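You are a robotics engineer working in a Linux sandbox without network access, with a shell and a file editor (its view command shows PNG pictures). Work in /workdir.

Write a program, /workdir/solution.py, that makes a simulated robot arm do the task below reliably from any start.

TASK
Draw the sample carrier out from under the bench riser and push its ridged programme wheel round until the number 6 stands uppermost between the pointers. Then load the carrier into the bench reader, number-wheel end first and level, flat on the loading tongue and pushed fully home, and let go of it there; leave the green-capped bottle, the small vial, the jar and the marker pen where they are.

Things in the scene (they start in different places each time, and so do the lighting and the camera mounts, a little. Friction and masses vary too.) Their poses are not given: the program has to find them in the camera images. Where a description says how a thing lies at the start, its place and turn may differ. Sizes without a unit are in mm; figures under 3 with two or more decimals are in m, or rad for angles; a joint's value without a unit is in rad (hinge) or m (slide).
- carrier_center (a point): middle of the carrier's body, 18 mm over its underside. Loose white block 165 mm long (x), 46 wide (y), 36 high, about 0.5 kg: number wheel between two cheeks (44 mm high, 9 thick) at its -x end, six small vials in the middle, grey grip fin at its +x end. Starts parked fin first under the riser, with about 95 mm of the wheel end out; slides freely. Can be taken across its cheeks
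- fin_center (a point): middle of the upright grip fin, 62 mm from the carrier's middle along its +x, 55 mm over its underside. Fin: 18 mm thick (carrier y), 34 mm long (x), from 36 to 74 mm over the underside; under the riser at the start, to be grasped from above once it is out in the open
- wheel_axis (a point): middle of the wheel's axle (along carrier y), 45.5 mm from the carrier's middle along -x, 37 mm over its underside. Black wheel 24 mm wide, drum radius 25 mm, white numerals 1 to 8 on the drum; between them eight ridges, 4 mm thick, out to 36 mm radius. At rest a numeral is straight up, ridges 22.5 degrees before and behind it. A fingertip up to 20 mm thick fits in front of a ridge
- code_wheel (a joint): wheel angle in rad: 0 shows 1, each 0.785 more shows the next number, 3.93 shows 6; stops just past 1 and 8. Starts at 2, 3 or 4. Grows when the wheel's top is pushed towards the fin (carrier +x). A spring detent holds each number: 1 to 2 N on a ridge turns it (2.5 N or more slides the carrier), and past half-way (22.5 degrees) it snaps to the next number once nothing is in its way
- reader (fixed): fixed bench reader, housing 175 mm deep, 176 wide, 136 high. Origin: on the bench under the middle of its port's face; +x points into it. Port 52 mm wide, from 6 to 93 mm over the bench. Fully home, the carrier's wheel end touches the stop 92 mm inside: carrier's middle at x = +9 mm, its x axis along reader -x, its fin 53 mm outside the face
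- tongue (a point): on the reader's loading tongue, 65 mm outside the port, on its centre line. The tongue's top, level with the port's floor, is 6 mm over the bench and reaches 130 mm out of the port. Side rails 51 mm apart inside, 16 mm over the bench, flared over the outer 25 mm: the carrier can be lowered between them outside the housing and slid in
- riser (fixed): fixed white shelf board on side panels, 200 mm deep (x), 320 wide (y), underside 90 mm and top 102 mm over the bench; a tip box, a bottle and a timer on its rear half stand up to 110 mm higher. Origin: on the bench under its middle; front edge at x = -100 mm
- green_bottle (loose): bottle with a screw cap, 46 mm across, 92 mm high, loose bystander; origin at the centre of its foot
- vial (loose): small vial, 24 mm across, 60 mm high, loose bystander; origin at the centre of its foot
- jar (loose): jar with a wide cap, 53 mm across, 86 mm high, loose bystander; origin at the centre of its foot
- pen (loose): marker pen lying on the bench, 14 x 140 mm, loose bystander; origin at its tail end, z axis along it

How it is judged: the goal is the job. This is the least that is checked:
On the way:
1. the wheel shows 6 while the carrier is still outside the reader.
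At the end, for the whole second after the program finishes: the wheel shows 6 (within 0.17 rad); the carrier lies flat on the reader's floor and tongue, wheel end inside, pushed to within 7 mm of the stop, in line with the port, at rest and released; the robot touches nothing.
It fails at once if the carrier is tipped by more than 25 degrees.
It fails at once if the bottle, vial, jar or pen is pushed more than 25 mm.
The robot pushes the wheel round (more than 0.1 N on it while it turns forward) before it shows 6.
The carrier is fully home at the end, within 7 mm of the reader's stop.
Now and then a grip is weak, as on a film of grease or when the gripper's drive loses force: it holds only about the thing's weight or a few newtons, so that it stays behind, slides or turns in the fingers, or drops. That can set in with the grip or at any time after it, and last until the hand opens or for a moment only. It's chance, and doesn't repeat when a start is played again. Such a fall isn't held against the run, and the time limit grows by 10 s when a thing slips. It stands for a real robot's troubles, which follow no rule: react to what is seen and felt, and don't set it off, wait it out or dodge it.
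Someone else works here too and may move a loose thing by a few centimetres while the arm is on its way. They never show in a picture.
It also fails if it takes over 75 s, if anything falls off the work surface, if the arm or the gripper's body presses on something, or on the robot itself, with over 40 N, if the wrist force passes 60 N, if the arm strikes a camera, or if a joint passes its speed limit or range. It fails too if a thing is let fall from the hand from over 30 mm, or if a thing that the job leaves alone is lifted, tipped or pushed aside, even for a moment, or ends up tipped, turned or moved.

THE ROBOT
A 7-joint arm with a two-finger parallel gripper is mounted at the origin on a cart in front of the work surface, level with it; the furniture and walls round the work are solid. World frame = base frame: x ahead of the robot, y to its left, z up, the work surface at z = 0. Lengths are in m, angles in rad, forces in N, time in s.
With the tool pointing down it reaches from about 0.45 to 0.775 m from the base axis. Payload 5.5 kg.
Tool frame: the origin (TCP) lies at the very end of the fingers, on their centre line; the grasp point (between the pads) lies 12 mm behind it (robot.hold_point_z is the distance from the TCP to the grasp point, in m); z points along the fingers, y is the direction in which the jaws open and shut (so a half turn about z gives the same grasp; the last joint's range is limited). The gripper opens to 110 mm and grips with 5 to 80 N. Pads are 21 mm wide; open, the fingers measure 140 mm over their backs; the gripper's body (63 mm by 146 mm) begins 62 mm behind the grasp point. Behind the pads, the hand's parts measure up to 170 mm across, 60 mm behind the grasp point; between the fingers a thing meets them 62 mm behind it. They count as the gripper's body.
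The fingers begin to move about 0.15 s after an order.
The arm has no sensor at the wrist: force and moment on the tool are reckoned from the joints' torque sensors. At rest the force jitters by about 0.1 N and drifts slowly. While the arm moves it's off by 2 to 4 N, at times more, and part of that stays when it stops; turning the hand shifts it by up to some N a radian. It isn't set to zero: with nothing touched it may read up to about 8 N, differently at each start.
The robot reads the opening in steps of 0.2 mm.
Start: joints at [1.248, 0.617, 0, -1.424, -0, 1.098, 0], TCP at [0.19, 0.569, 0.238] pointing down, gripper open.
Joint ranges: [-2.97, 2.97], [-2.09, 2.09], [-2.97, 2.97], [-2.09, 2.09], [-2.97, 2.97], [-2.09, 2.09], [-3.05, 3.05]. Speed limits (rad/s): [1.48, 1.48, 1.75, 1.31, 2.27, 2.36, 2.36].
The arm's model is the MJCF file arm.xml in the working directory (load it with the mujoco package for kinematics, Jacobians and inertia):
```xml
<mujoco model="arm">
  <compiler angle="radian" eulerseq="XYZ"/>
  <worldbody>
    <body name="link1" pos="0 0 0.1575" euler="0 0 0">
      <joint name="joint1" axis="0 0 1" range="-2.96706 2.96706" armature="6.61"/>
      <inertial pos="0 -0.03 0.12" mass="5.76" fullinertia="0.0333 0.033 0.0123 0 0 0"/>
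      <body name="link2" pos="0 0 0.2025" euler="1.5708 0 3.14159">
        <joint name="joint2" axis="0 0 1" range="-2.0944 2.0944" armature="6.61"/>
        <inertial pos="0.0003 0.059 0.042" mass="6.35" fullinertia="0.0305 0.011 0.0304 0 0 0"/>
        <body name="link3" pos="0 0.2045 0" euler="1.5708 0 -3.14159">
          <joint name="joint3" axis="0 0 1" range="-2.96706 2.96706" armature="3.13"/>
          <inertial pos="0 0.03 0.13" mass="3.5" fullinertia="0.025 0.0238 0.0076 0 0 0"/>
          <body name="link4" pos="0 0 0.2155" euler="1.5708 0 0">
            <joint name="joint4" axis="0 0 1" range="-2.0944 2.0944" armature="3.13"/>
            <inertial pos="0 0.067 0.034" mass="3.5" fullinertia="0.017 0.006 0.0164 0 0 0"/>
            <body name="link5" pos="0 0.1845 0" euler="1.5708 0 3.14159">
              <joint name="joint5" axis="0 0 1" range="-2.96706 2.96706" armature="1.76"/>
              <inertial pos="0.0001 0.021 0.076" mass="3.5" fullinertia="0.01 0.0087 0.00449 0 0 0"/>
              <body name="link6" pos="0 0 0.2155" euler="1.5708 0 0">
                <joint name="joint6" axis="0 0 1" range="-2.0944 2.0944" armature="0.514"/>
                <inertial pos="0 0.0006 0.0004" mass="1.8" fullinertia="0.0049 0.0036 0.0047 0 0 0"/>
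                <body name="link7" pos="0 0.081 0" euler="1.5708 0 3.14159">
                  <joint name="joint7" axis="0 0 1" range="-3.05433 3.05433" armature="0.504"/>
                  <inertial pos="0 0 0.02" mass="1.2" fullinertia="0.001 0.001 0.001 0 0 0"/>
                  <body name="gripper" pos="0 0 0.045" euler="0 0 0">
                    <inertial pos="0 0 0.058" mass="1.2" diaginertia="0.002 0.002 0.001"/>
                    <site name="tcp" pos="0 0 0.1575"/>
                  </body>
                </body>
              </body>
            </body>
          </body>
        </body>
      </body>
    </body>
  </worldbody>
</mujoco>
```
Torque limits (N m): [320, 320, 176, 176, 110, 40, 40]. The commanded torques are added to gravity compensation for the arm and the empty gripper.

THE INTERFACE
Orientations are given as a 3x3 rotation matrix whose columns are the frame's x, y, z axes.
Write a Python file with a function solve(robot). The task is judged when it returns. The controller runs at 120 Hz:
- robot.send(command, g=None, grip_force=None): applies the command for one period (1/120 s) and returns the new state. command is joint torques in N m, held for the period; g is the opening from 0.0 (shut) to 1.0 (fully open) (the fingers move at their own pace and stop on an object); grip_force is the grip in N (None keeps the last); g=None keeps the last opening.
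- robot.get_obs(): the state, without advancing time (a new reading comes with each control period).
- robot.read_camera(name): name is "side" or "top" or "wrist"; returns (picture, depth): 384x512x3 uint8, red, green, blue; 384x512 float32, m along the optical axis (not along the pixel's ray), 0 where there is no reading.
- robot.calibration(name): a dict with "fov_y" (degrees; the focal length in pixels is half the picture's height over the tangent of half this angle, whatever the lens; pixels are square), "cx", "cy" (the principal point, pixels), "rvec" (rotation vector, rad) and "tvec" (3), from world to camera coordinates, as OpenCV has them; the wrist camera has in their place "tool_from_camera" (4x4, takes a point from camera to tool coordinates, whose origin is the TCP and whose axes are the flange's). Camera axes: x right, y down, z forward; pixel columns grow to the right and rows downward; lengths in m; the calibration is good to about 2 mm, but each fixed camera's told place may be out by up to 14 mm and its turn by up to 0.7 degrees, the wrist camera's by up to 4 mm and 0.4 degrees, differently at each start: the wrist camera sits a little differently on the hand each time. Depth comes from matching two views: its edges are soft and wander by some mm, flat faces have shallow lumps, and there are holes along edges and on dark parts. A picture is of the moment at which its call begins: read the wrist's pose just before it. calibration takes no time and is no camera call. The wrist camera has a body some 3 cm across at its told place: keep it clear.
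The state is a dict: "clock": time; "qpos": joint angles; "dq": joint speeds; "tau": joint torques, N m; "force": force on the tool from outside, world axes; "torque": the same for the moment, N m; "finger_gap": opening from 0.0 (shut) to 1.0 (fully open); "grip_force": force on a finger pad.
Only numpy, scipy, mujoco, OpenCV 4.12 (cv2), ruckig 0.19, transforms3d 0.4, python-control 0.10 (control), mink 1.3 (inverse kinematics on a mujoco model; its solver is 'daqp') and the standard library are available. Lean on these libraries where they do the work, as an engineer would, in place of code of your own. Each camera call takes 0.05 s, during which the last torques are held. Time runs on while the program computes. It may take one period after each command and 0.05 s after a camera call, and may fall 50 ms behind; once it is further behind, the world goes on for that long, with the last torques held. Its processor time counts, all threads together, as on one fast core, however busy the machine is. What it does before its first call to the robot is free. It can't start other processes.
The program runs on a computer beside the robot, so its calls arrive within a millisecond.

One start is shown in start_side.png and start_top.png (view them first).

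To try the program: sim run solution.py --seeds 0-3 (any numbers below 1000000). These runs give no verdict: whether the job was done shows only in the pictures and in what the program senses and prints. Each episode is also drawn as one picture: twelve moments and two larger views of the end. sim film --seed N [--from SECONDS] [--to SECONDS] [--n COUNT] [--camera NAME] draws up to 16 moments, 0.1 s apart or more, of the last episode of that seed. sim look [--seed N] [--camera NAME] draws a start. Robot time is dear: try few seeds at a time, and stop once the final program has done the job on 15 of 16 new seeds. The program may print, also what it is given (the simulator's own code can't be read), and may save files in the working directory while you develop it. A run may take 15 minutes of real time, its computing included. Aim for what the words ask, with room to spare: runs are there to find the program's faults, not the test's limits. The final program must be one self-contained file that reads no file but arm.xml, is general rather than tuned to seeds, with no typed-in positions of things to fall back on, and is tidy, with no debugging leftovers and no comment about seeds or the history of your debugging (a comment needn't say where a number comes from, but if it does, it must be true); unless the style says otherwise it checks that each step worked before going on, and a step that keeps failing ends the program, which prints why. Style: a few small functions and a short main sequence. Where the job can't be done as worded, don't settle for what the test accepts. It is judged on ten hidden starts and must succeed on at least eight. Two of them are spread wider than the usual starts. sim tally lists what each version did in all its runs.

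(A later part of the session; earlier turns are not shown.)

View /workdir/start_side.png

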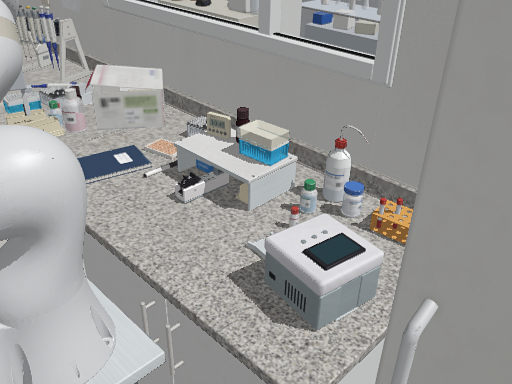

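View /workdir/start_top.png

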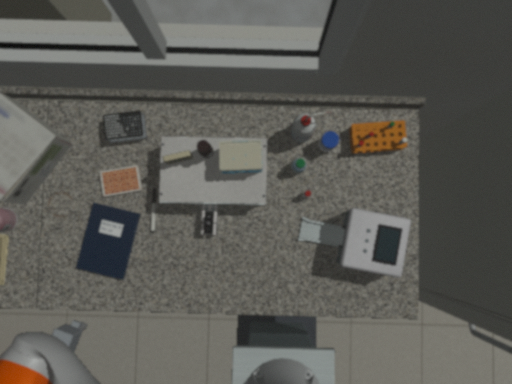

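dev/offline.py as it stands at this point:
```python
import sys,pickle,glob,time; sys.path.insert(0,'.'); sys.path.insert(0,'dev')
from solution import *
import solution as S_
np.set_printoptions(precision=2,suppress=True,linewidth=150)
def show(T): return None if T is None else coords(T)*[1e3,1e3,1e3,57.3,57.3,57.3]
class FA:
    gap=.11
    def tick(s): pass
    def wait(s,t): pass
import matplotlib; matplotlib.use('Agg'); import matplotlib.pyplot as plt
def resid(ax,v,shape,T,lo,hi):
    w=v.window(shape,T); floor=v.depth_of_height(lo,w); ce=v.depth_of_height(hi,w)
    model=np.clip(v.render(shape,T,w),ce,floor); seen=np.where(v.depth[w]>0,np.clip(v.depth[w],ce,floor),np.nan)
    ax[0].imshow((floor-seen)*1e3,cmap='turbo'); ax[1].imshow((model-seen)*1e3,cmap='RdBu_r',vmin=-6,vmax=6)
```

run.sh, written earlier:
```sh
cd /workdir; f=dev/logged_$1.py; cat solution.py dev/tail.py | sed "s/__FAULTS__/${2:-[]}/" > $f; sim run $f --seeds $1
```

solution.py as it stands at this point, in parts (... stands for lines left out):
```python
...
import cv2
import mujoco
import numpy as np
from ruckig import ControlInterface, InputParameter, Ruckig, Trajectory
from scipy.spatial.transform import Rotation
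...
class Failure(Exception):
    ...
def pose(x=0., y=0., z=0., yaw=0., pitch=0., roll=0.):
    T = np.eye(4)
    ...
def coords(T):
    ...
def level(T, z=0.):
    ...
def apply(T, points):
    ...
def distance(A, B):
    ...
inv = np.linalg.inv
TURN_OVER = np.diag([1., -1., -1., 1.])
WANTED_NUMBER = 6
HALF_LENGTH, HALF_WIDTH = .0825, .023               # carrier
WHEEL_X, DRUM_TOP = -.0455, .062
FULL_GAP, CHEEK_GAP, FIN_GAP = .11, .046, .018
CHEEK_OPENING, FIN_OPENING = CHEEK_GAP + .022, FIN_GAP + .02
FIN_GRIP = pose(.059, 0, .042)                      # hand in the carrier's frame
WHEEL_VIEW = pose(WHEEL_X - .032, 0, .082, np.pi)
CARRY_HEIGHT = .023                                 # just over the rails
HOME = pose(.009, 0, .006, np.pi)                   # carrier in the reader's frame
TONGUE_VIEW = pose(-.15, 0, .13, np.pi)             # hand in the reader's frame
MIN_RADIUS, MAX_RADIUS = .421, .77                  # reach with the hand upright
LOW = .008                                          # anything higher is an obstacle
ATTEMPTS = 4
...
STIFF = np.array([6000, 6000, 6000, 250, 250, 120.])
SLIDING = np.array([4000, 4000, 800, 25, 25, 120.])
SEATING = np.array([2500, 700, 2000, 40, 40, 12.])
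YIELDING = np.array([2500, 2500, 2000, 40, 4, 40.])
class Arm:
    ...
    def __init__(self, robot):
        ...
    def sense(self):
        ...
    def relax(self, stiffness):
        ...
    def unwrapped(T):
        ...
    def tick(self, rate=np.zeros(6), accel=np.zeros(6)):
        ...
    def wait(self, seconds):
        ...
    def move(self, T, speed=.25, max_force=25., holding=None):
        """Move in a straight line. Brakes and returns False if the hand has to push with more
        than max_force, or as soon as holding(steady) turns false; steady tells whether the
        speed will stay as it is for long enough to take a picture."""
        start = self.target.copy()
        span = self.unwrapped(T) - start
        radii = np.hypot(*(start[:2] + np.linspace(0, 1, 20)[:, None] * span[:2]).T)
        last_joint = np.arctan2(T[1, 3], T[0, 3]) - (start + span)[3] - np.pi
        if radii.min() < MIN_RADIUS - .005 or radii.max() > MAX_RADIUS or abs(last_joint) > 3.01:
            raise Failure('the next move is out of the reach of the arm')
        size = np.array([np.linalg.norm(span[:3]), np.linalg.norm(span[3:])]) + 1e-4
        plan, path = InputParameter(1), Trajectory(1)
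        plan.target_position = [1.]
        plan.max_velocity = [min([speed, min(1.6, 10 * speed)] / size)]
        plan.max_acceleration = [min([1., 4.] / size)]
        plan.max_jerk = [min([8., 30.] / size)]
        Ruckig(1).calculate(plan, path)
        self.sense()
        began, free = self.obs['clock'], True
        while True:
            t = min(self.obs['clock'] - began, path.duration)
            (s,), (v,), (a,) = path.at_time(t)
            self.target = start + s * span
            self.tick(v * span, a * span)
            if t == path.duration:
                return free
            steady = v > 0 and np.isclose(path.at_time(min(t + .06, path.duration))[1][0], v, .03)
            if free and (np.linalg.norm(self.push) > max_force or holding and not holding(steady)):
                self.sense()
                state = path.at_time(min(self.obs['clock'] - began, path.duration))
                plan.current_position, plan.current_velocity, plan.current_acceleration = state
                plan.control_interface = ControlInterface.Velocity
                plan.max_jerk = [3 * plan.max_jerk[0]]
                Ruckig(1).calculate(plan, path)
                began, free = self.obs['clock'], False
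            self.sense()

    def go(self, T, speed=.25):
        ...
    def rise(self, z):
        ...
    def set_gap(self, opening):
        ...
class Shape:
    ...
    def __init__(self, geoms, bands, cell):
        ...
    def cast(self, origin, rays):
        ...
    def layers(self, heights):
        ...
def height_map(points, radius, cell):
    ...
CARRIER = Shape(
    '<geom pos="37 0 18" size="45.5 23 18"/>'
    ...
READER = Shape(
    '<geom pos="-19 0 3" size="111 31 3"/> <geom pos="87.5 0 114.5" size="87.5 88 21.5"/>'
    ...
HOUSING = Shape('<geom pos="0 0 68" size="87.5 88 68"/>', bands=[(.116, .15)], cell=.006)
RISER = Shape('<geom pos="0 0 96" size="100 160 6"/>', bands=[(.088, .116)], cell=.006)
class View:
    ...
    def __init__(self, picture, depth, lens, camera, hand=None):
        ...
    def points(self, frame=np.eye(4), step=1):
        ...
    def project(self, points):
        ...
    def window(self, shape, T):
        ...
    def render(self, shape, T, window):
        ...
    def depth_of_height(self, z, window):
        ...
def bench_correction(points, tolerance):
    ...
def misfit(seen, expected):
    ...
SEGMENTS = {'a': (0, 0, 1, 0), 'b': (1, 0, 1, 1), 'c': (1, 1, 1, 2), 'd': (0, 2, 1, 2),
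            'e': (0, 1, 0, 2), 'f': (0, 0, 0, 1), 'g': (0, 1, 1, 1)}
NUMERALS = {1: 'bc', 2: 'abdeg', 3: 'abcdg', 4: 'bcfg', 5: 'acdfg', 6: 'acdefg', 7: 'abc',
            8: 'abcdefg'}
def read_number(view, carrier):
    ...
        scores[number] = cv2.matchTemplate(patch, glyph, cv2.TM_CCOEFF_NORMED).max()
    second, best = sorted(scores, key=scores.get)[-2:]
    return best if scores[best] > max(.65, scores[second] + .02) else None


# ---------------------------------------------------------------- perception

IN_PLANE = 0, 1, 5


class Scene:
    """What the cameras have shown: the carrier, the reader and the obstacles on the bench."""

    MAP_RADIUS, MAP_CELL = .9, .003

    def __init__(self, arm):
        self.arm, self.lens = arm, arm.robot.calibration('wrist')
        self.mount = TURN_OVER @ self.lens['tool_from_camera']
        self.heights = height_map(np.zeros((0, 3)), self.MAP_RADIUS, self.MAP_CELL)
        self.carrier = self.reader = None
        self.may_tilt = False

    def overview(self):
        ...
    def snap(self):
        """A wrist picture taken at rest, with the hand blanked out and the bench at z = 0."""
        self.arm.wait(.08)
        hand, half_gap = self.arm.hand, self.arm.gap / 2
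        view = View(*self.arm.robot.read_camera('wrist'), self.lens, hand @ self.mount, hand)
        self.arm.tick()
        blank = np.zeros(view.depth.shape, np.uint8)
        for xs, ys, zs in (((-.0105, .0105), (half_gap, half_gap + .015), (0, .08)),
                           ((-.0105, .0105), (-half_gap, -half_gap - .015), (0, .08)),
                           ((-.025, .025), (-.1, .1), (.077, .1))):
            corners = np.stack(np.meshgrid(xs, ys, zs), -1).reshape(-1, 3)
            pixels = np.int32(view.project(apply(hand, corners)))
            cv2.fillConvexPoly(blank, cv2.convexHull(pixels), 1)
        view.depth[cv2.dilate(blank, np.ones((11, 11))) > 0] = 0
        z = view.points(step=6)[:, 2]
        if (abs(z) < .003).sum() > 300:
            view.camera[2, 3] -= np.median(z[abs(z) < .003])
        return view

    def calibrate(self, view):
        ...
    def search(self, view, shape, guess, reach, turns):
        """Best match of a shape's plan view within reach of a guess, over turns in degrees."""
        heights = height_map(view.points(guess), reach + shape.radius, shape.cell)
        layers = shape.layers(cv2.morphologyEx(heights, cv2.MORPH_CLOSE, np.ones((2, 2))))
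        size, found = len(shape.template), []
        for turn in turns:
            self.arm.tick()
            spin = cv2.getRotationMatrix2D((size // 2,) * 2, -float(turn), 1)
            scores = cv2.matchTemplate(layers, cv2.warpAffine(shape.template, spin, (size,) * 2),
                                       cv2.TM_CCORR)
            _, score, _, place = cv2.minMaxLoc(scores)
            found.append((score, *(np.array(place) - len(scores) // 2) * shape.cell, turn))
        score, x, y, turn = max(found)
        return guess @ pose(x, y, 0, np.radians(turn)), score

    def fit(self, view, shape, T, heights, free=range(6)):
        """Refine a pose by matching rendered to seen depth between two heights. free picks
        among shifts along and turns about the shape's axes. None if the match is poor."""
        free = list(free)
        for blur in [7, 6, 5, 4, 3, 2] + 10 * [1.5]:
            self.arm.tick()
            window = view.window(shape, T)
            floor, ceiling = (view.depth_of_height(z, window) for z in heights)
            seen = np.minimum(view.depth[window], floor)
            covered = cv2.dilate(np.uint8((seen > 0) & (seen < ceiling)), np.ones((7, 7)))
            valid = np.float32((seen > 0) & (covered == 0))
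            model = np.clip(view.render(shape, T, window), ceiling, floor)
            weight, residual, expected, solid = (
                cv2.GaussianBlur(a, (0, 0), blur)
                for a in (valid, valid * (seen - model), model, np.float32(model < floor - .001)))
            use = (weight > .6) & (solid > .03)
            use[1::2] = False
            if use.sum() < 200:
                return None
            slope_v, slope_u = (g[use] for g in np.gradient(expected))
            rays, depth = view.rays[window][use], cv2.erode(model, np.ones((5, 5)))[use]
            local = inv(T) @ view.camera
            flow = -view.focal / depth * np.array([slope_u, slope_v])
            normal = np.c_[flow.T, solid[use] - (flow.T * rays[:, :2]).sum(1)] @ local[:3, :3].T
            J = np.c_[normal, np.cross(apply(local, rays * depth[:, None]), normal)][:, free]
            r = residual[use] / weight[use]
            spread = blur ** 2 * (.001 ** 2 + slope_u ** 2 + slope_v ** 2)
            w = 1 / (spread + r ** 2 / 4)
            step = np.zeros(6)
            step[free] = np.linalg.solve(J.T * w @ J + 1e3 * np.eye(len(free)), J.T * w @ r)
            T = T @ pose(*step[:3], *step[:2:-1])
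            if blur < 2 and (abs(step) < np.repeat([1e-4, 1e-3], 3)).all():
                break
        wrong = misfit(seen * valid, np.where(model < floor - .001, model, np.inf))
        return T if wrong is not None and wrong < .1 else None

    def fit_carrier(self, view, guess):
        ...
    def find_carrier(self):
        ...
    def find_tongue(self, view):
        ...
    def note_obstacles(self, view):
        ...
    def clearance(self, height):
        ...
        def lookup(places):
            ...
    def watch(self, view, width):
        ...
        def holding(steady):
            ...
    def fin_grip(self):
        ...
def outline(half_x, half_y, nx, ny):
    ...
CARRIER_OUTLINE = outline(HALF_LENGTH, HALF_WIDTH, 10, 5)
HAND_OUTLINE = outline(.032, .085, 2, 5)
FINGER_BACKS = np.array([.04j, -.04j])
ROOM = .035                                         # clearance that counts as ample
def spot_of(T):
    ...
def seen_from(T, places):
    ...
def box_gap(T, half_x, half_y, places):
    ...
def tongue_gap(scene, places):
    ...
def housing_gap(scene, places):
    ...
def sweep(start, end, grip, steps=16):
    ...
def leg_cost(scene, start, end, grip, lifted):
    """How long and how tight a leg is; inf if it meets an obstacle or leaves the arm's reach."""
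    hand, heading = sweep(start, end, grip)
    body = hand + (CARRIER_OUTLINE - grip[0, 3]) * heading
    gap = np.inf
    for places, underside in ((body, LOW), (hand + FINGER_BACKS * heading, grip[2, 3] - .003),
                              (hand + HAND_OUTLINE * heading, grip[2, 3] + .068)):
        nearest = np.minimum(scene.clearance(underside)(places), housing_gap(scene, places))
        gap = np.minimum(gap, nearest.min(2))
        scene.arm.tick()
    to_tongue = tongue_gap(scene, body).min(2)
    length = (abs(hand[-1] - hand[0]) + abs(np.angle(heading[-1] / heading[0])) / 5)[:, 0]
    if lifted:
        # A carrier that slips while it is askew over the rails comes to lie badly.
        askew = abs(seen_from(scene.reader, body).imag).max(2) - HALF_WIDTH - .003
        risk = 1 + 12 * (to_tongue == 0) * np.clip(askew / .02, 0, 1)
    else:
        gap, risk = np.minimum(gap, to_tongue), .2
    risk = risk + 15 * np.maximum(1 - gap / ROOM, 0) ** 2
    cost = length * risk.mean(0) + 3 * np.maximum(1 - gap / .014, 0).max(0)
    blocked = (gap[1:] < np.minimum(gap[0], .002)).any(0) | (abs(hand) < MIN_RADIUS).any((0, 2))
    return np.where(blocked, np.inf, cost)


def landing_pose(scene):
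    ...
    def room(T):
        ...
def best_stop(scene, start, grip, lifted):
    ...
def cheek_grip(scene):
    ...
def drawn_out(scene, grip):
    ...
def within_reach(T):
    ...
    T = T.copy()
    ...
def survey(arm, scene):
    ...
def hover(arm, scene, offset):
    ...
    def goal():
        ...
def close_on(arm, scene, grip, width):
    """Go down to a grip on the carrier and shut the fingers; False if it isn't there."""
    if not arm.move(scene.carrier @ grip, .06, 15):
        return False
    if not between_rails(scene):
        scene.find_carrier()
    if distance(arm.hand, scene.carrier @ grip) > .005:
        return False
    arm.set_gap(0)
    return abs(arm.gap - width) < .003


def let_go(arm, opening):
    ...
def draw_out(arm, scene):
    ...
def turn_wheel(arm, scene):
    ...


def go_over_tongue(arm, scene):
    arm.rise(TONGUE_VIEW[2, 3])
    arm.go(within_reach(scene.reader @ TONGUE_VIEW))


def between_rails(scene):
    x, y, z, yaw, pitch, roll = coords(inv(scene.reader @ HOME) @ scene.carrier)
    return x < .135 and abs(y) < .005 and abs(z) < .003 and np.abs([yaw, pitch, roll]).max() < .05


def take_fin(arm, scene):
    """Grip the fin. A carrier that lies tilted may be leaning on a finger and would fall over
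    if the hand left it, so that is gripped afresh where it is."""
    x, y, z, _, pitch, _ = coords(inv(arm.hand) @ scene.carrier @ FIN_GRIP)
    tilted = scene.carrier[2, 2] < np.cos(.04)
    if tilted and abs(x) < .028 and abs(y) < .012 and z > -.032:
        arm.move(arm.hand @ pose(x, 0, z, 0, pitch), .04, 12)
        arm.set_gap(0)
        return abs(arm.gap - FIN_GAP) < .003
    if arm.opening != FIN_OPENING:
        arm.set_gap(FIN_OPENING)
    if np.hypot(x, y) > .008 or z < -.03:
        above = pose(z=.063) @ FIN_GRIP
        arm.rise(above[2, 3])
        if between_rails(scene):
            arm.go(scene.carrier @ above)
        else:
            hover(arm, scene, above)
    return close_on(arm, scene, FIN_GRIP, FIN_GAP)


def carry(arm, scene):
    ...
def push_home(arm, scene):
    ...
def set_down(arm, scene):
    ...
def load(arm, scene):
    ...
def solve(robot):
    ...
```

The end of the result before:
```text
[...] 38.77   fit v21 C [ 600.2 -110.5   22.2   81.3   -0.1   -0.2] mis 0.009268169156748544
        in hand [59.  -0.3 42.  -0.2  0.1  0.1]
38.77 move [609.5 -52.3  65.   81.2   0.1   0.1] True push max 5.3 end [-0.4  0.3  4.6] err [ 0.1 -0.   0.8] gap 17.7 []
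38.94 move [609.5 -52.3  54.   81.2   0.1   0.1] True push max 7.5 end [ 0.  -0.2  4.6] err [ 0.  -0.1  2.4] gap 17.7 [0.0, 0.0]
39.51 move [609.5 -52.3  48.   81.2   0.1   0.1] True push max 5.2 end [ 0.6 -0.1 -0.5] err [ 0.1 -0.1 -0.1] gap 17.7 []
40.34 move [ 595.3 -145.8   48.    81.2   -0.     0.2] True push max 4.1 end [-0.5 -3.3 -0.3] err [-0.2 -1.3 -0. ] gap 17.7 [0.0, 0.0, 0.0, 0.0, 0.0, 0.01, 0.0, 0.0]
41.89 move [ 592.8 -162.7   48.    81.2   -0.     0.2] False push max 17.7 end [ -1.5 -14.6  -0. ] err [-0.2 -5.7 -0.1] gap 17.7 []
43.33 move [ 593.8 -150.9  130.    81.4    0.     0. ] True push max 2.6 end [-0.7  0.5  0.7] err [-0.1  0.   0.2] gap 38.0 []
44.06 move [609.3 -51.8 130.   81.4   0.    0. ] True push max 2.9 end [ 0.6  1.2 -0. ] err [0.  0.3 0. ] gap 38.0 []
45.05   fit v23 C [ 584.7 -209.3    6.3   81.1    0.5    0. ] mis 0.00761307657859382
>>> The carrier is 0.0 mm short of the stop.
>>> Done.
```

```bash
cd /workdir; cat > dev/o6.py <<'E'
from offline import *
fig,ax=plt.subplots(4,2,figsize=(20,14))
for k,(f,a,b) in enumerate((('22598356',24,37),('22582255',27,40))):
    L=np.array(pickle.load(open(f'data/run_{f}.pkl','rb'))['log']); L=L[(L[:,0]>a)&(L[:,0]<b)]
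    ax[0,k].plot(L[:,0],L[:,-1],'.-'); ax[1,k].plot(L[:,0],L[:,3]*1e3,L[:,0],L[:,-2]*1e3); ax[2,k].plot(L[:,0],L[:,7:10]); ax[3,k].plot(L[:,0],L[:,10:13])
plt.tight_layout(); plt.savefig('m.png',dpi=85)
E
python dev/o6.py; sim tally | tail -3
```

View /workdir/m.png

```text
version 10, dev/logged_17.py: 1 runs, on seeds 17; peak wrist force 17 N, highest fall 0 mm, largest shift of a thing to be left alone 1 mm
version 11, dev/logged_13.py: 1 runs, on seeds 13; peak wrist force 17 N, highest fall 0 mm, largest shift of a thing to be left alone 1 mm
The program as it stands hasn't run.
```

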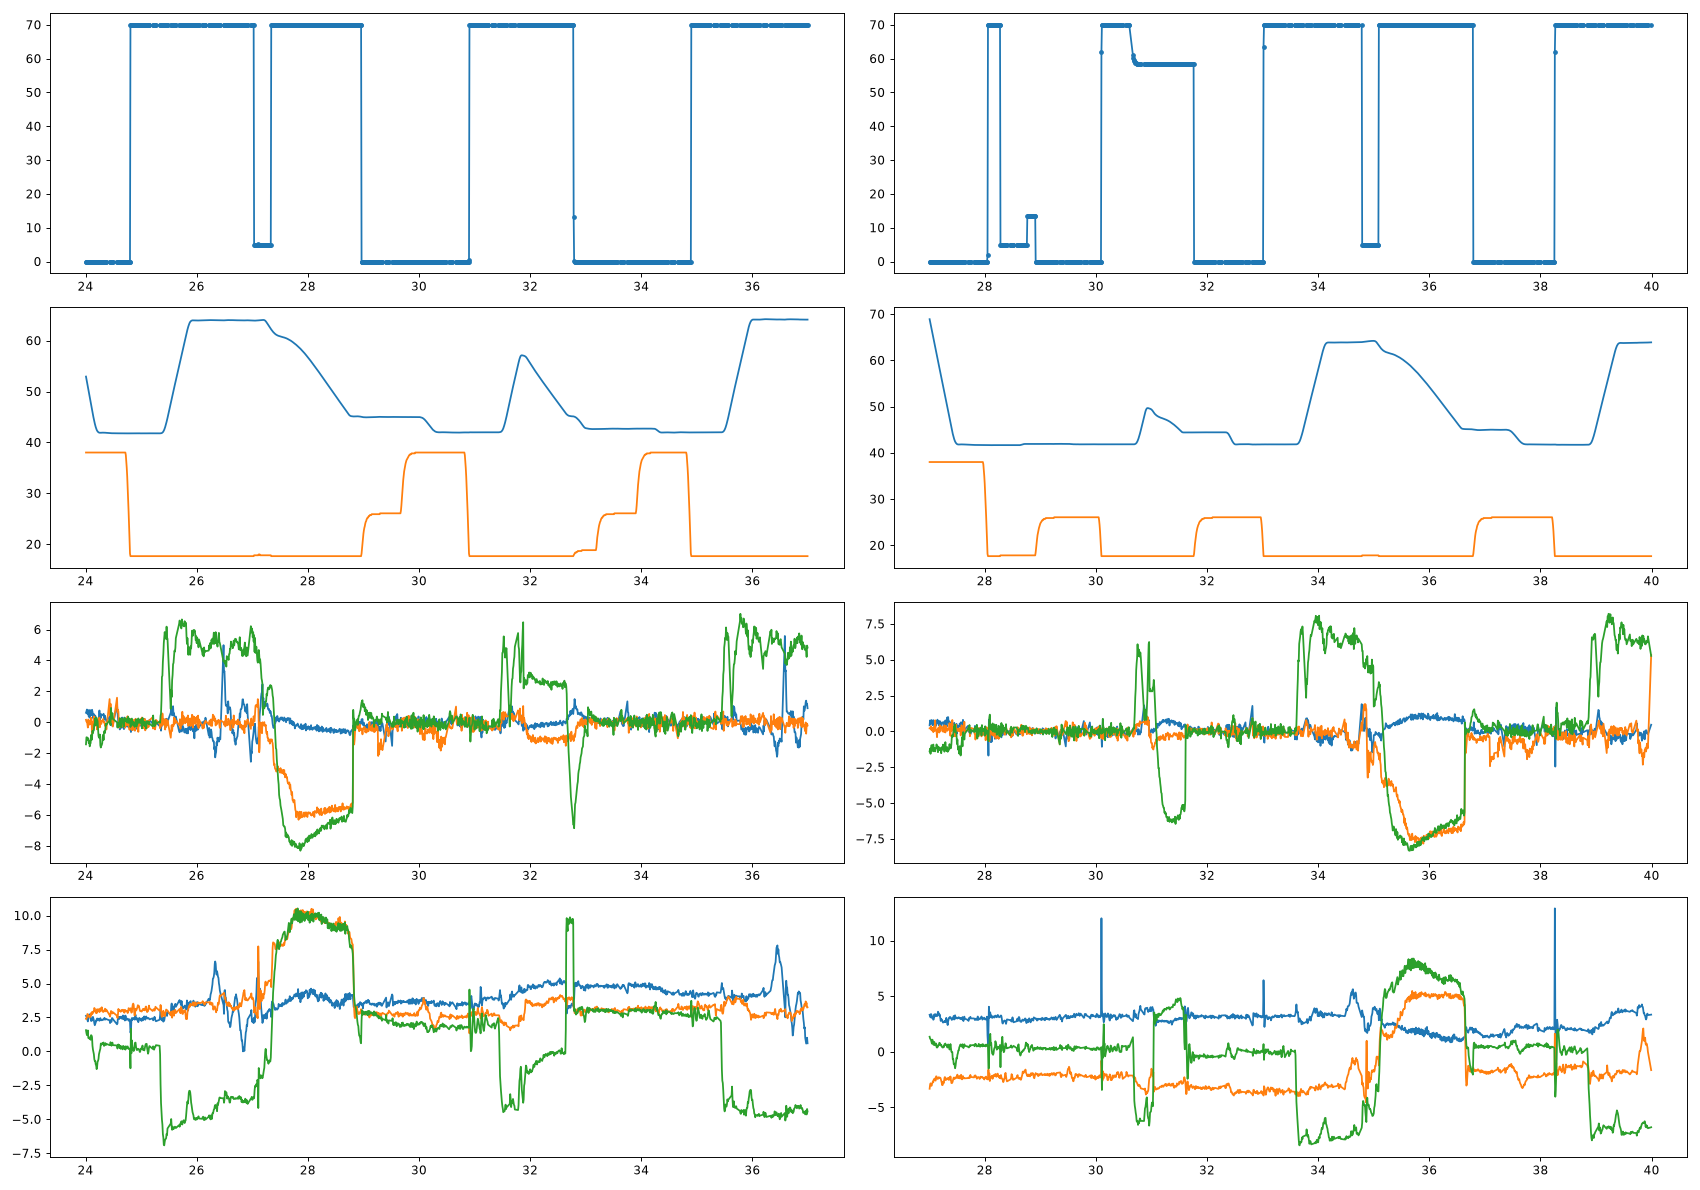

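```bash
cd /workdir; sed -i 's/logged_$1.py/logged_$1_$$.py/' dev/run.sh; bash dev/run.sh 13 "[('carry',2.62,'weak',.3)]" > o30 & sleep 3; bash dev/run.sh 13 "[('carry',2.62,18.8,99)]" > o31; wait; cat o30 o31; for f in $(ls -t data/run*.txt | head -2); do echo; awk '/FAULT/{p=1} p' $f | cut -c1-190 | head -22; done
```

```text
seed 13: ran (41.07 s, 0.57 s of it while the program computed)
  peaks (forces smoothed over 0.04 s; joint_speed as a share of its limit): {'wrist_N': 16.96, 'joint_speed': 0.73}
  printed:
    The wheel shows 4
    The wheel shows 5
    The wheel shows 6
    The carrier slipped or caught; taking it again.
    The carrier is 0.0 mm short of the stop.
    Done.
    data/run_22606528 t=39.8
seed 13 drawn, picture: /workdir/pics/film_18_13.png
1 run
seed 13: ran (40.82 s, 0.55 s of it while the program computed)
  peaks (forces smoothed over 0.04 s; joint_speed as a share of its limit): {'wrist_N': 16.97, 'joint_speed': 0.73}
  printed:
    The wheel shows 4
    The wheel shows 5
    The wheel shows 6
    The carrier slipped or caught; taking it again.
    The carrier is 0.0 mm short of the stop.
    Done.
    data/run_22606404 t=39.5
seed 13 drawn, picture: /workdir/pics/film_19_13.png
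1 run

*** FAULT ('carry', 2.62, 'weak', 0.3) 27.625
26.68 move [609.4 -52.2  64.8  81.2   0.2   0.1] False push max 6.8 end [ 3.6 -0.5  2.5] err [ 0.5 -0.   0.5] gap 17.8 [0.0, 0.0, 0.0, 0.0, 0.0]
>>> The carrier slipped or caught; taking it again.
27.78 move [550.5 -43.3  42.   81.2   0.    0. ] False push max 12.4 end [ 4.3 -2.1 -7.5] err [ 1.2 -0.9 -3.7] gap 17.7 []
28.97   fit v14 C [538.2 -93.6  -0.3  81.6  -0.2   0.1] mis 0.018927629651333138
29.48 move [546.8 -35.4  42.   81.6  -0.2   0.1] True push max 1.5 end [ 0.4  0.3 -1.2] err [ 0.   0.  -0.1] gap 38.0 []
30.22   fit v15 C [538.1 -93.6  -0.3  81.6  -0.2   0.1] mis 0.017726305837863388
30.99   fit v16 C [538.2 -93.8  -0.3  81.6  -0.2   0.1] mis 0.01192702279274271
        in hand [59.1  0.1 42.   0.  -0.   0. ]
30.99 move [546.7 -35.2  65.   81.6  -0.    0. ] True push max 6.9 end [-1.   0.1  5.8] err [-0.  -0.   0.9] gap 17.7 [0.0, 0.0]
31.89   fit v17 C [538.3 -93.4  22.   81.8  -0.2  -0.2] mis 0.01013273887931908
        in hand [59.  -0.1 41.9 -0.1  0.1  0.2]
31.89 move [546.9 -35.3  64.9  81.5   0.1   0.2] True push max 5.6 end [ 0.2 -0.1  4.9] err [-0.   0.   0.8] gap 17.7 []
32.15 move [609.4 -52.3  64.9  81.2   0.1   0.2] True push max 6.9 end [ 2.7 -0.6  3.9] err [ 0.4 -0.1  0.7] gap 17.7 [0.0, 0.0, 0.0]
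33.23   fit v18 C [ 600.  -110.6   22.3   81.4    0.    -0. ] mis 0.010541712902249572
        in hand [59.1 -0.2 42.  -0.1  0.1  0.1]
33.23 move [609.5 -52.2  65.   81.2   0.1   0.1] True push max 5.8 end [-0.5 -0.1  5.3] err [ 0.1 -0.   0.8] gap 17.7 []
33.44 move [609.5 -52.2  54.   81.2   0.1   0.1] True push max 7.2 end [0.1 0.  4.5] err [ 0.  -0.   2.4] gap 17.7 [0.0, 0.0]
34.01 move [609.5 -52.2  48.   81.2   0.1   0.1] True push max 5.0 end [ 0.6  0.2 -0.1] err [ 0.1 -0.  -0. ] gap 17.7 []
34.84 move [ 595.3 -145.7   48.    81.3   -0.1    0.1] True push max 4.1 end [-0.4 -3.1  0.3] err [-0.2 -1.3 -0. ] gap 17.7 [0.0, 0.0, 0.0, 0.0, 0.0, 0.01, 0.0, 0.0]
36.39 move [ 592.7 -162.5   48.    81.3   -0.1    0.1] False push max 17.6 end [ -1.7 -14.7  -0.1] err [-0.4 -5.7 -0.1] gap 17.7 []
37.84 move [ 593.8 -150.9  130.    81.4    0.     0. ] True push max 2.5 end [-0.8  0.   1. ] err [-0.1  0.   0.2] gap 38.0 []

*** FAULT ('carry', 2.62, 18.8, 99) 27.6417
26.71 move [609.4 -52.1  64.8  81.2   0.2   0.2] False push max 6.7 end [ 4.6 -0.6 -0.5] err [ 0.6 -0.1  0.2] gap 18.8 [0.0, 0.0, 0.0, 0.0, 0.0, 0.0]
>>> The carrier slipped or caught; taking it again.
27.95 move [564.3 -45.2  42.   81.2   0.    0. ] False push max 12.3 end [ 1.8 -0.5 -9.7] err [ 0.3 -0.5 -3.9] gap 18.8 []
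29.90   fit v14 C [ 549.7 -100.1   15.1   71.4   -0.1   -4.5] mis 0.01623991232439972
29.96 move [564.  -43.   57.1  81.2  -0.1   0. ] True push max 3.8 end [0.3 1.3 3. ] err [0.2 0.1 0.3] gap 26.1 []
30.94   fit v15 C [ 554.6 -100.4   16.1   81.3   -0.4    0.2] mis 0.010691697620720812
        in hand [58.1 -0.2 40.5 -0.2  0.4 -0.2]
30.94 move [568.4 -45.1  63.5  71.2   0.4  -0.2] True push max 5.6 end [0.1 0.5 4.8] err [0.1 0.  0.8] gap 17.7 [0.0]
31.81   fit v16 C [549.9 -99.8  21.8  71.6  -0.5  -0. ] mis 0.00973960436011304
        in hand [58.  -0.3 40.5 -0.3  0.7 -0.1]
31.81 move [568.5 -45.2  63.5  71.1   0.7  -0.1] True push max 5.6 end [ 0.3 -0.1  5.6] err [ 0.  -0.   0.8] gap 17.7 []
32.08 move [609.4 -53.3  63.5  81.    0.7  -0.1] True push max 7.4 end [ 3.  -0.2  4.5] err [ 0.2 -0.   0.7] gap 17.7 [0.0, 0.0]
32.94   fit v17 C [ 600.2 -110.6   22.2   81.2   -0.     0. ] mis 0.00910646005232441
        in hand [58.  -0.1 40.5 -0.2  0.7 -0.3]
32.94 move [609.2 -53.2  63.5  81.1   0.7  -0.3] True push max 5.8 end [-0.7  0.2  4.9] err [ 0.1 -0.   0.8] gap 17.7 []
33.17 move [609.2 -53.2  52.5  81.1   0.7  -0.3] True push max 7.4 end [0.1 0.1 4.6] err [ 0.  -0.   2.4] gap 17.7 [0.0, 0.0]
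33.74 move [609.2 -53.2  46.5  81.1   0.7  -0.3] True push max 4.9 end [ 0.4 -0.2  0.1] err [ 0.1 -0.  -0. ] gap 17.7 []
34.58 move [ 595.  -146.7   46.5   81.2    0.6   -0.2] True push max 4.3 end [-0.4 -3.  -0.3] err [-0.2 -1.3 -0.1] gap 17.7 [0.0, 0.0, 0.0, 0.0, 0.0, 0.01, 0.0, 0.0]
36.12 move [ 592.5 -163.5   46.5   81.2    0.6   -0.2] False push max 17.6 end [ -1.6 -14.5  -0.2] err [-0.4 -5.7 -0.1] gap 17.7 []
37.58 move [ 593.6 -151.9  130.    81.2    0.     0. ] True push max 2.6 end [-1.   0.2  0.8] err [-0.1  0.   0.2] gap 38.0 []
38.30 move [609.3 -51.8 130.   81.4   0.    0. ] True push max 3.0 end [0.2 1.3 0.1] err [0.  0.3 0. ] gap 38.0 []
```

```bash
cd /workdir; python - <<'E'
exec(open('dev/ed.py').read())
rep('''        arm.set_gap(0)
        return abs(arm.gap - FIN_GAP) < .003
''','''        arm.set_gap(0)
        scene.carrier = arm.hand @ inv(FIN_GRIP)
        return abs(arm.gap - FIN_GAP) < .003
''')
rep("    blocked = (gap[1:] < np.minimum(gap[0], .002)).any(0) | (abs(hand) < MIN_RADIUS).any((0, 2))\n    return np.where(blocked, np.inf, cost)",
"    blocked = (gap < np.minimum(gap[0], .002)) | (abs(hand[..., 0]) < MIN_RADIUS - .003)\n    return np.where(blocked.any(0), np.inf, cost)")
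rep("        size = np.array([np.linalg.norm(span[:3])","        if radii.max() > .66:                       # the elbow turns fast near full stretch\n            speed = min(speed, .16)\n        size = np.array([np.linalg.norm(span[:3])")
rep("        for xs, ys, zs in (((-.0105","        # The two fingers and the gripper's body, as boxes in the hand's frame.\n        for xs, ys, zs in (((-.0105")
rep("            slope_v, slope_u =","            # Robust Gauss-Newton step; normal is the change in depth per shift of the surface.\n            slope_v, slope_u =")
rep('''        """Best match of a shape's plan view within reach of a guess, over turns in degrees."""''','''        """Pose and score of the best match of a shape's plan view near a guess; turns are
        in degrees."""''')
rep("self.may_tilt = False\n","self.may_tilt = False                       # until it is lifted, the carrier lies flat\n")
rep("IN_PLANE = 0, 1, 5\n","IN_PLANE = 0, 1, 5                                  # shifts along x and y, turn about z\n")
rep('''def between_rails(scene):
''','''def between_rails(scene):
    """Whether the carrier lies flat on the tongue, in line with the port."""
''')
save()
E
python -m pyflakes solution.py 2>/dev/null; awk 'length>100{print FNR": "length}' solution.py; wc -l solution.py; python dev/plan.py data/run_2251012.pkl; sim run solution.py --seeds 100-103
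```

```text
891 solution.py
data/run_2251012.pkl -0.04 [509.78 150.39   0.     7.74   0.     0.  ] [477.21 -90.7    0.    81.25   0.     0.  ] [477.21 -90.7    0.    81.25   0.     0.  ] [-92.5    0.     6.   180.01   0.     0.  ] 0.10923004150390625
seed 100: ran (35.19 s, 0.3 s of it while the program computed)
  peaks (forces smoothed over 0.04 s; joint_speed as a share of its limit): {'wrist_N': 17.26, 'joint_speed': 0.67}
  printed:
    The wheel shows 4
    The wheel shows 5
    The wheel shows 6
    The carrier is 0.0 mm short of the stop.
    Done.
seed 101: ran (43.83 s, 0.48 s of it while the program computed)
  peaks (forces smoothed over 0.04 s; joint_speed as a share of its limit): {'wrist_N': 17.45, 'joint_speed': 0.62}
  printed:
    The wheel shows 3
    The wheel shows 4
    The wheel shows 5
    The wheel shows 6
    The carrier slipped or caught; taking it again.
    The carrier is 0.0 mm short of the stop.
    Done.
seed 102: ran (40.6 s, 0.43 s of it while the program computed)
  peaks (forces smoothed over 0.04 s; joint_speed as a share of its limit): {'wrist_N': 17.34, 'joint_speed': 0.67}
  printed:
    The wheel shows 3
    The wheel shows 4
    The wheel shows 5
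    The wheel shows 6
    The carrier slipped or caught; taking it again.
    The carrier is 0.0 mm short of the stop.
    Done.
seed 103: ran (38.71 s, 0.33 s of it while the program computed)
  peaks (forces smoothed over 0.04 s; joint_speed as a share of its limit): {'wrist_N': 17.25, 'joint_speed': 0.63}
  printed:
    The wheel shows 3
    The wheel shows 4
    The wheel shows 5
    The wheel shows 6
    The carrier is 0.0 mm short of the stop.
    Done.
seed 100 drawn, picture: /workdir/pics/film_23_100.png
seed 101 drawn, picture: /workdir/pics/film_23_101.png
seed 102 drawn, picture: /workdir/pics/film_23_102.png
seed 103 drawn, picture: /workdir/pics/film_23_103.png
4 run
```

```bash
cd /workdir; sim run solution.py --seeds 104-107 | grep -v drawn; cat > dev/ends.py <<'E'
import cv2,sys,glob,numpy as np
ims=[]
for s in range(int(sys.argv[1]),int(sys.argv[2])+1):
    im=cv2.imread(sorted(glob.glob(f'pics/film_*_{s}.png'))[-1])[675:]; im=cv2.resize(im,None,fx=.8,fy=.8); cv2.putText(im,str(s),(400,30),0,1,(0,0,255),2); ims.append(im)
cv2.imwrite('m.png',np.vstack([np.hstack(ims[i:i+2]) for i in range(0,len(ims),2)]))
E
python dev/ends.py 100 107
```

View /workdir/m.png

```text
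seed 104: ran (39.6 s, 0.37 s of it while the program computed)
  peaks (forces smoothed over 0.04 s; joint_speed as a share of its limit): {'wrist_N': 17.08, 'joint_speed': 0.63}
  printed:
    The wheel shows 3
    The wheel shows 4
    The wheel shows 5
    The wheel shows 6
    The carrier is 0.0 mm short of the stop.
    Done.
seed 105: ran (39.83 s, 0.32 s of it while the program computed)
  peaks (forces smoothed over 0.04 s; joint_speed as a share of its limit): {'wrist_N': 17.25, 'joint_speed': 0.71}
  printed:
    The wheel shows 2
    The wheel shows 3
    The wheel shows 4
    The wheel shows 5
    The wheel shows 6
    The carrier is 0.0 mm short of the stop.
    Done.
seed 106: ran (40.25 s, 0.33 s of it while the program computed)
  peaks (forces smoothed over 0.04 s; joint_speed as a share of its limit): {'wrist_N': 17.27, 'joint_speed': 0.67}
  printed:
    The wheel shows 2
    The wheel shows 3
    The wheel shows 4
    The wheel shows 5
    The wheel shows 6
    The carrier is 0.0 mm short of the stop.
    Done.
seed 107: ran (43.29 s, 0.6 s of it while the program computed)
  peaks (forces smoothed over 0.04 s; joint_speed as a share of its limit): {'wrist_N': 17.32, 'joint_speed': 0.72}
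  printed:
    The carrier is not out yet; taking it again.
    The wheel shows 3
    The wheel shows 4
    The wheel shows 5
    The wheel shows 6
    The carrier is 0.0 mm short of the stop.
    Done.
4 run
```

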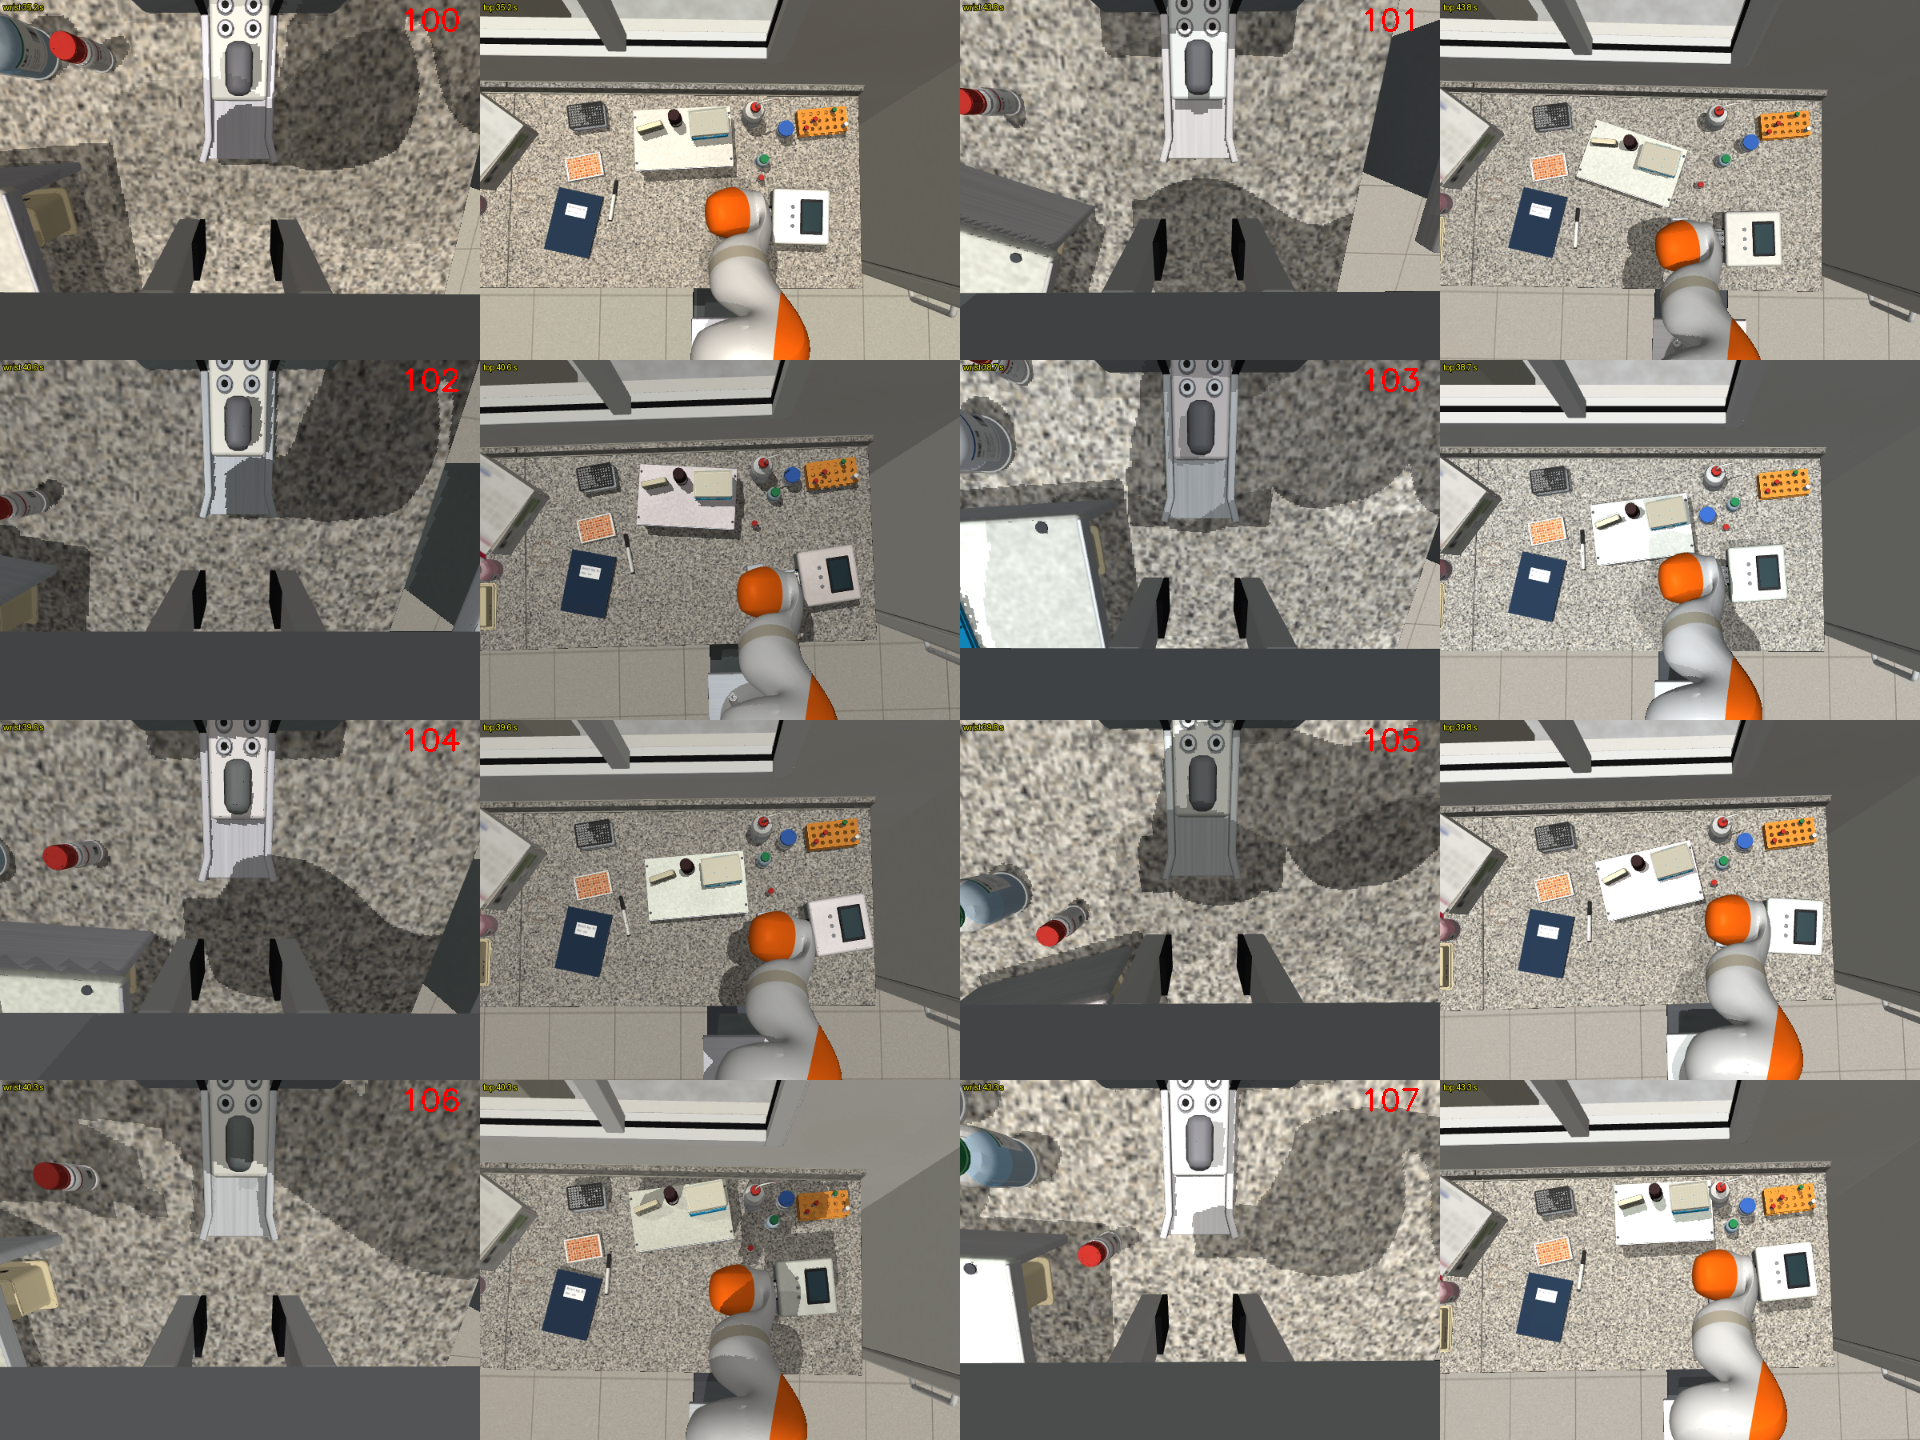

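```bash
cd /workdir; sim run solution.py --seeds 108-111 | grep -v drawn; sim film --seed 107 --from 4.5 --to 12 --n 16 --camera wrist
```

```text
seed 108: ran (49.32 s, 0.45 s of it while the program computed)
  peaks (forces smoothed over 0.04 s; joint_speed as a share of its limit): {'wrist_N': 17.51, 'joint_speed': 0.67}
  printed:
    The carrier is not out yet; taking it again.
    The carrier is not out yet; taking it again.
    The wheel shows 3
    The wheel shows 4
    The wheel shows 5
    The wheel shows 6
    The carrier is 0.0 mm short of the stop.
    Done.
seed 109: ran (40.98 s, 0.38 s of it while the program computed)
  peaks (forces smoothed over 0.04 s; joint_speed as a share of its limit): {'wrist_N': 17.05, 'joint_speed': 0.64}
  printed:
    The wheel shows 3
    The wheel shows 4
    The wheel shows 5
    The wheel shows 6
    The carrier is 0.0 mm short of the stop.
    Done.
seed 110: ran (39.16 s, 0.42 s of it while the program computed)
  peaks (forces smoothed over 0.04 s; joint_speed as a share of its limit): {'wrist_N': 16.81, 'joint_speed': 0.71}
  printed:
    The wheel shows 2
    The wheel shows 3
    The wheel shows 4
    The wheel shows 5
    The wheel shows 6
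    The carrier is 0.0 mm short of the stop.
    Done.
seed 111: ran (42.05 s, 0.26 s of it while the program computed)
  peaks (forces smoothed over 0.04 s; joint_speed as a share of its limit): {'wrist_N': 17.26, 'joint_speed': 0.7}
  printed:
    The wheel shows 2
    The wheel shows 3
    The wheel shows 4
    The wheel shows 5
    The wheel shows 6
    The carrier is 0.0 mm short of the stop.
    Done.
4 run
picture: /workdir/pics/part_0_107.png
```

View /workdir/pics/part_0_107.png

```bash
cd /workdir; sim film --seed 108 --from 4.5 --to 21 --n 16 --camera wrist | tee o30; cp $(cut -d' ' -f2 o30) m2.png
```

View /workdir/m2.png

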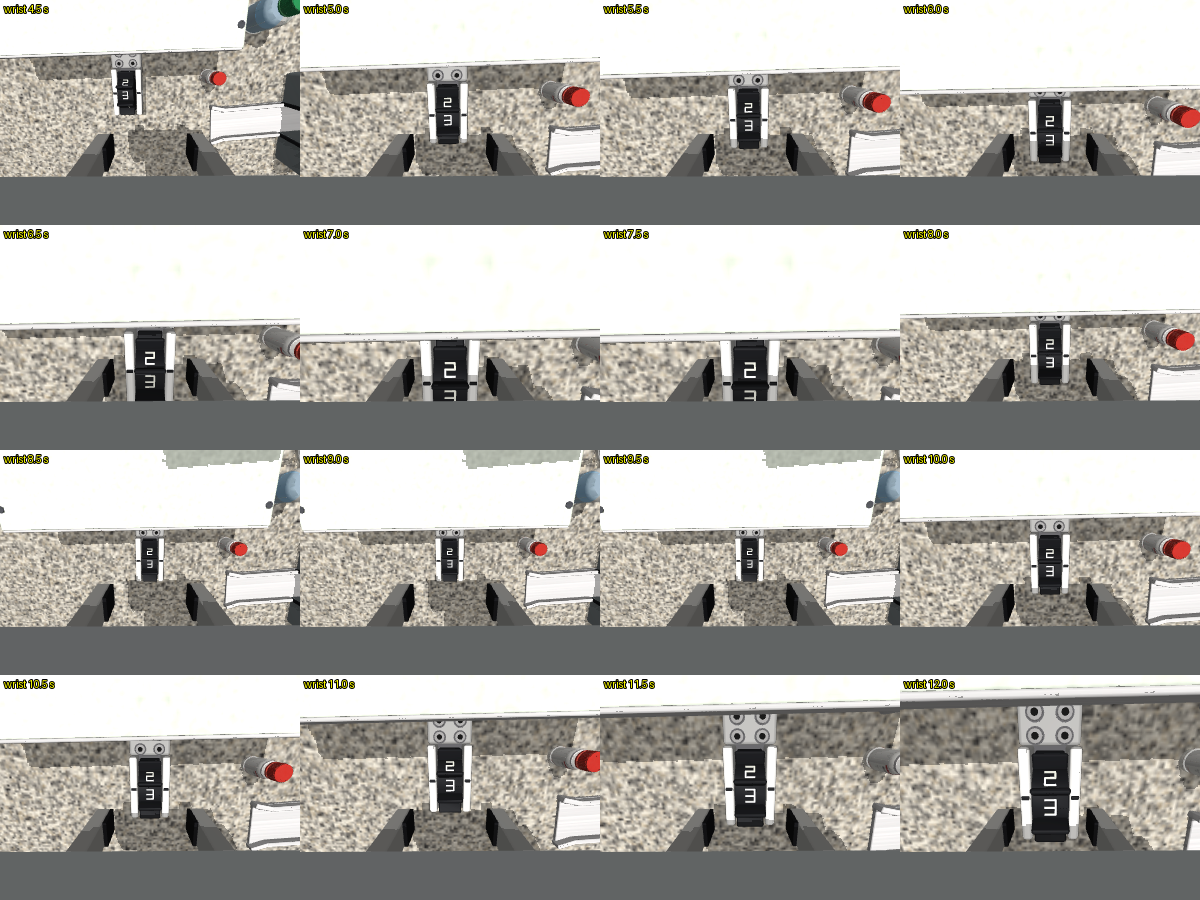

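```text
picture: /workdir/pics/part_1_108.png
```

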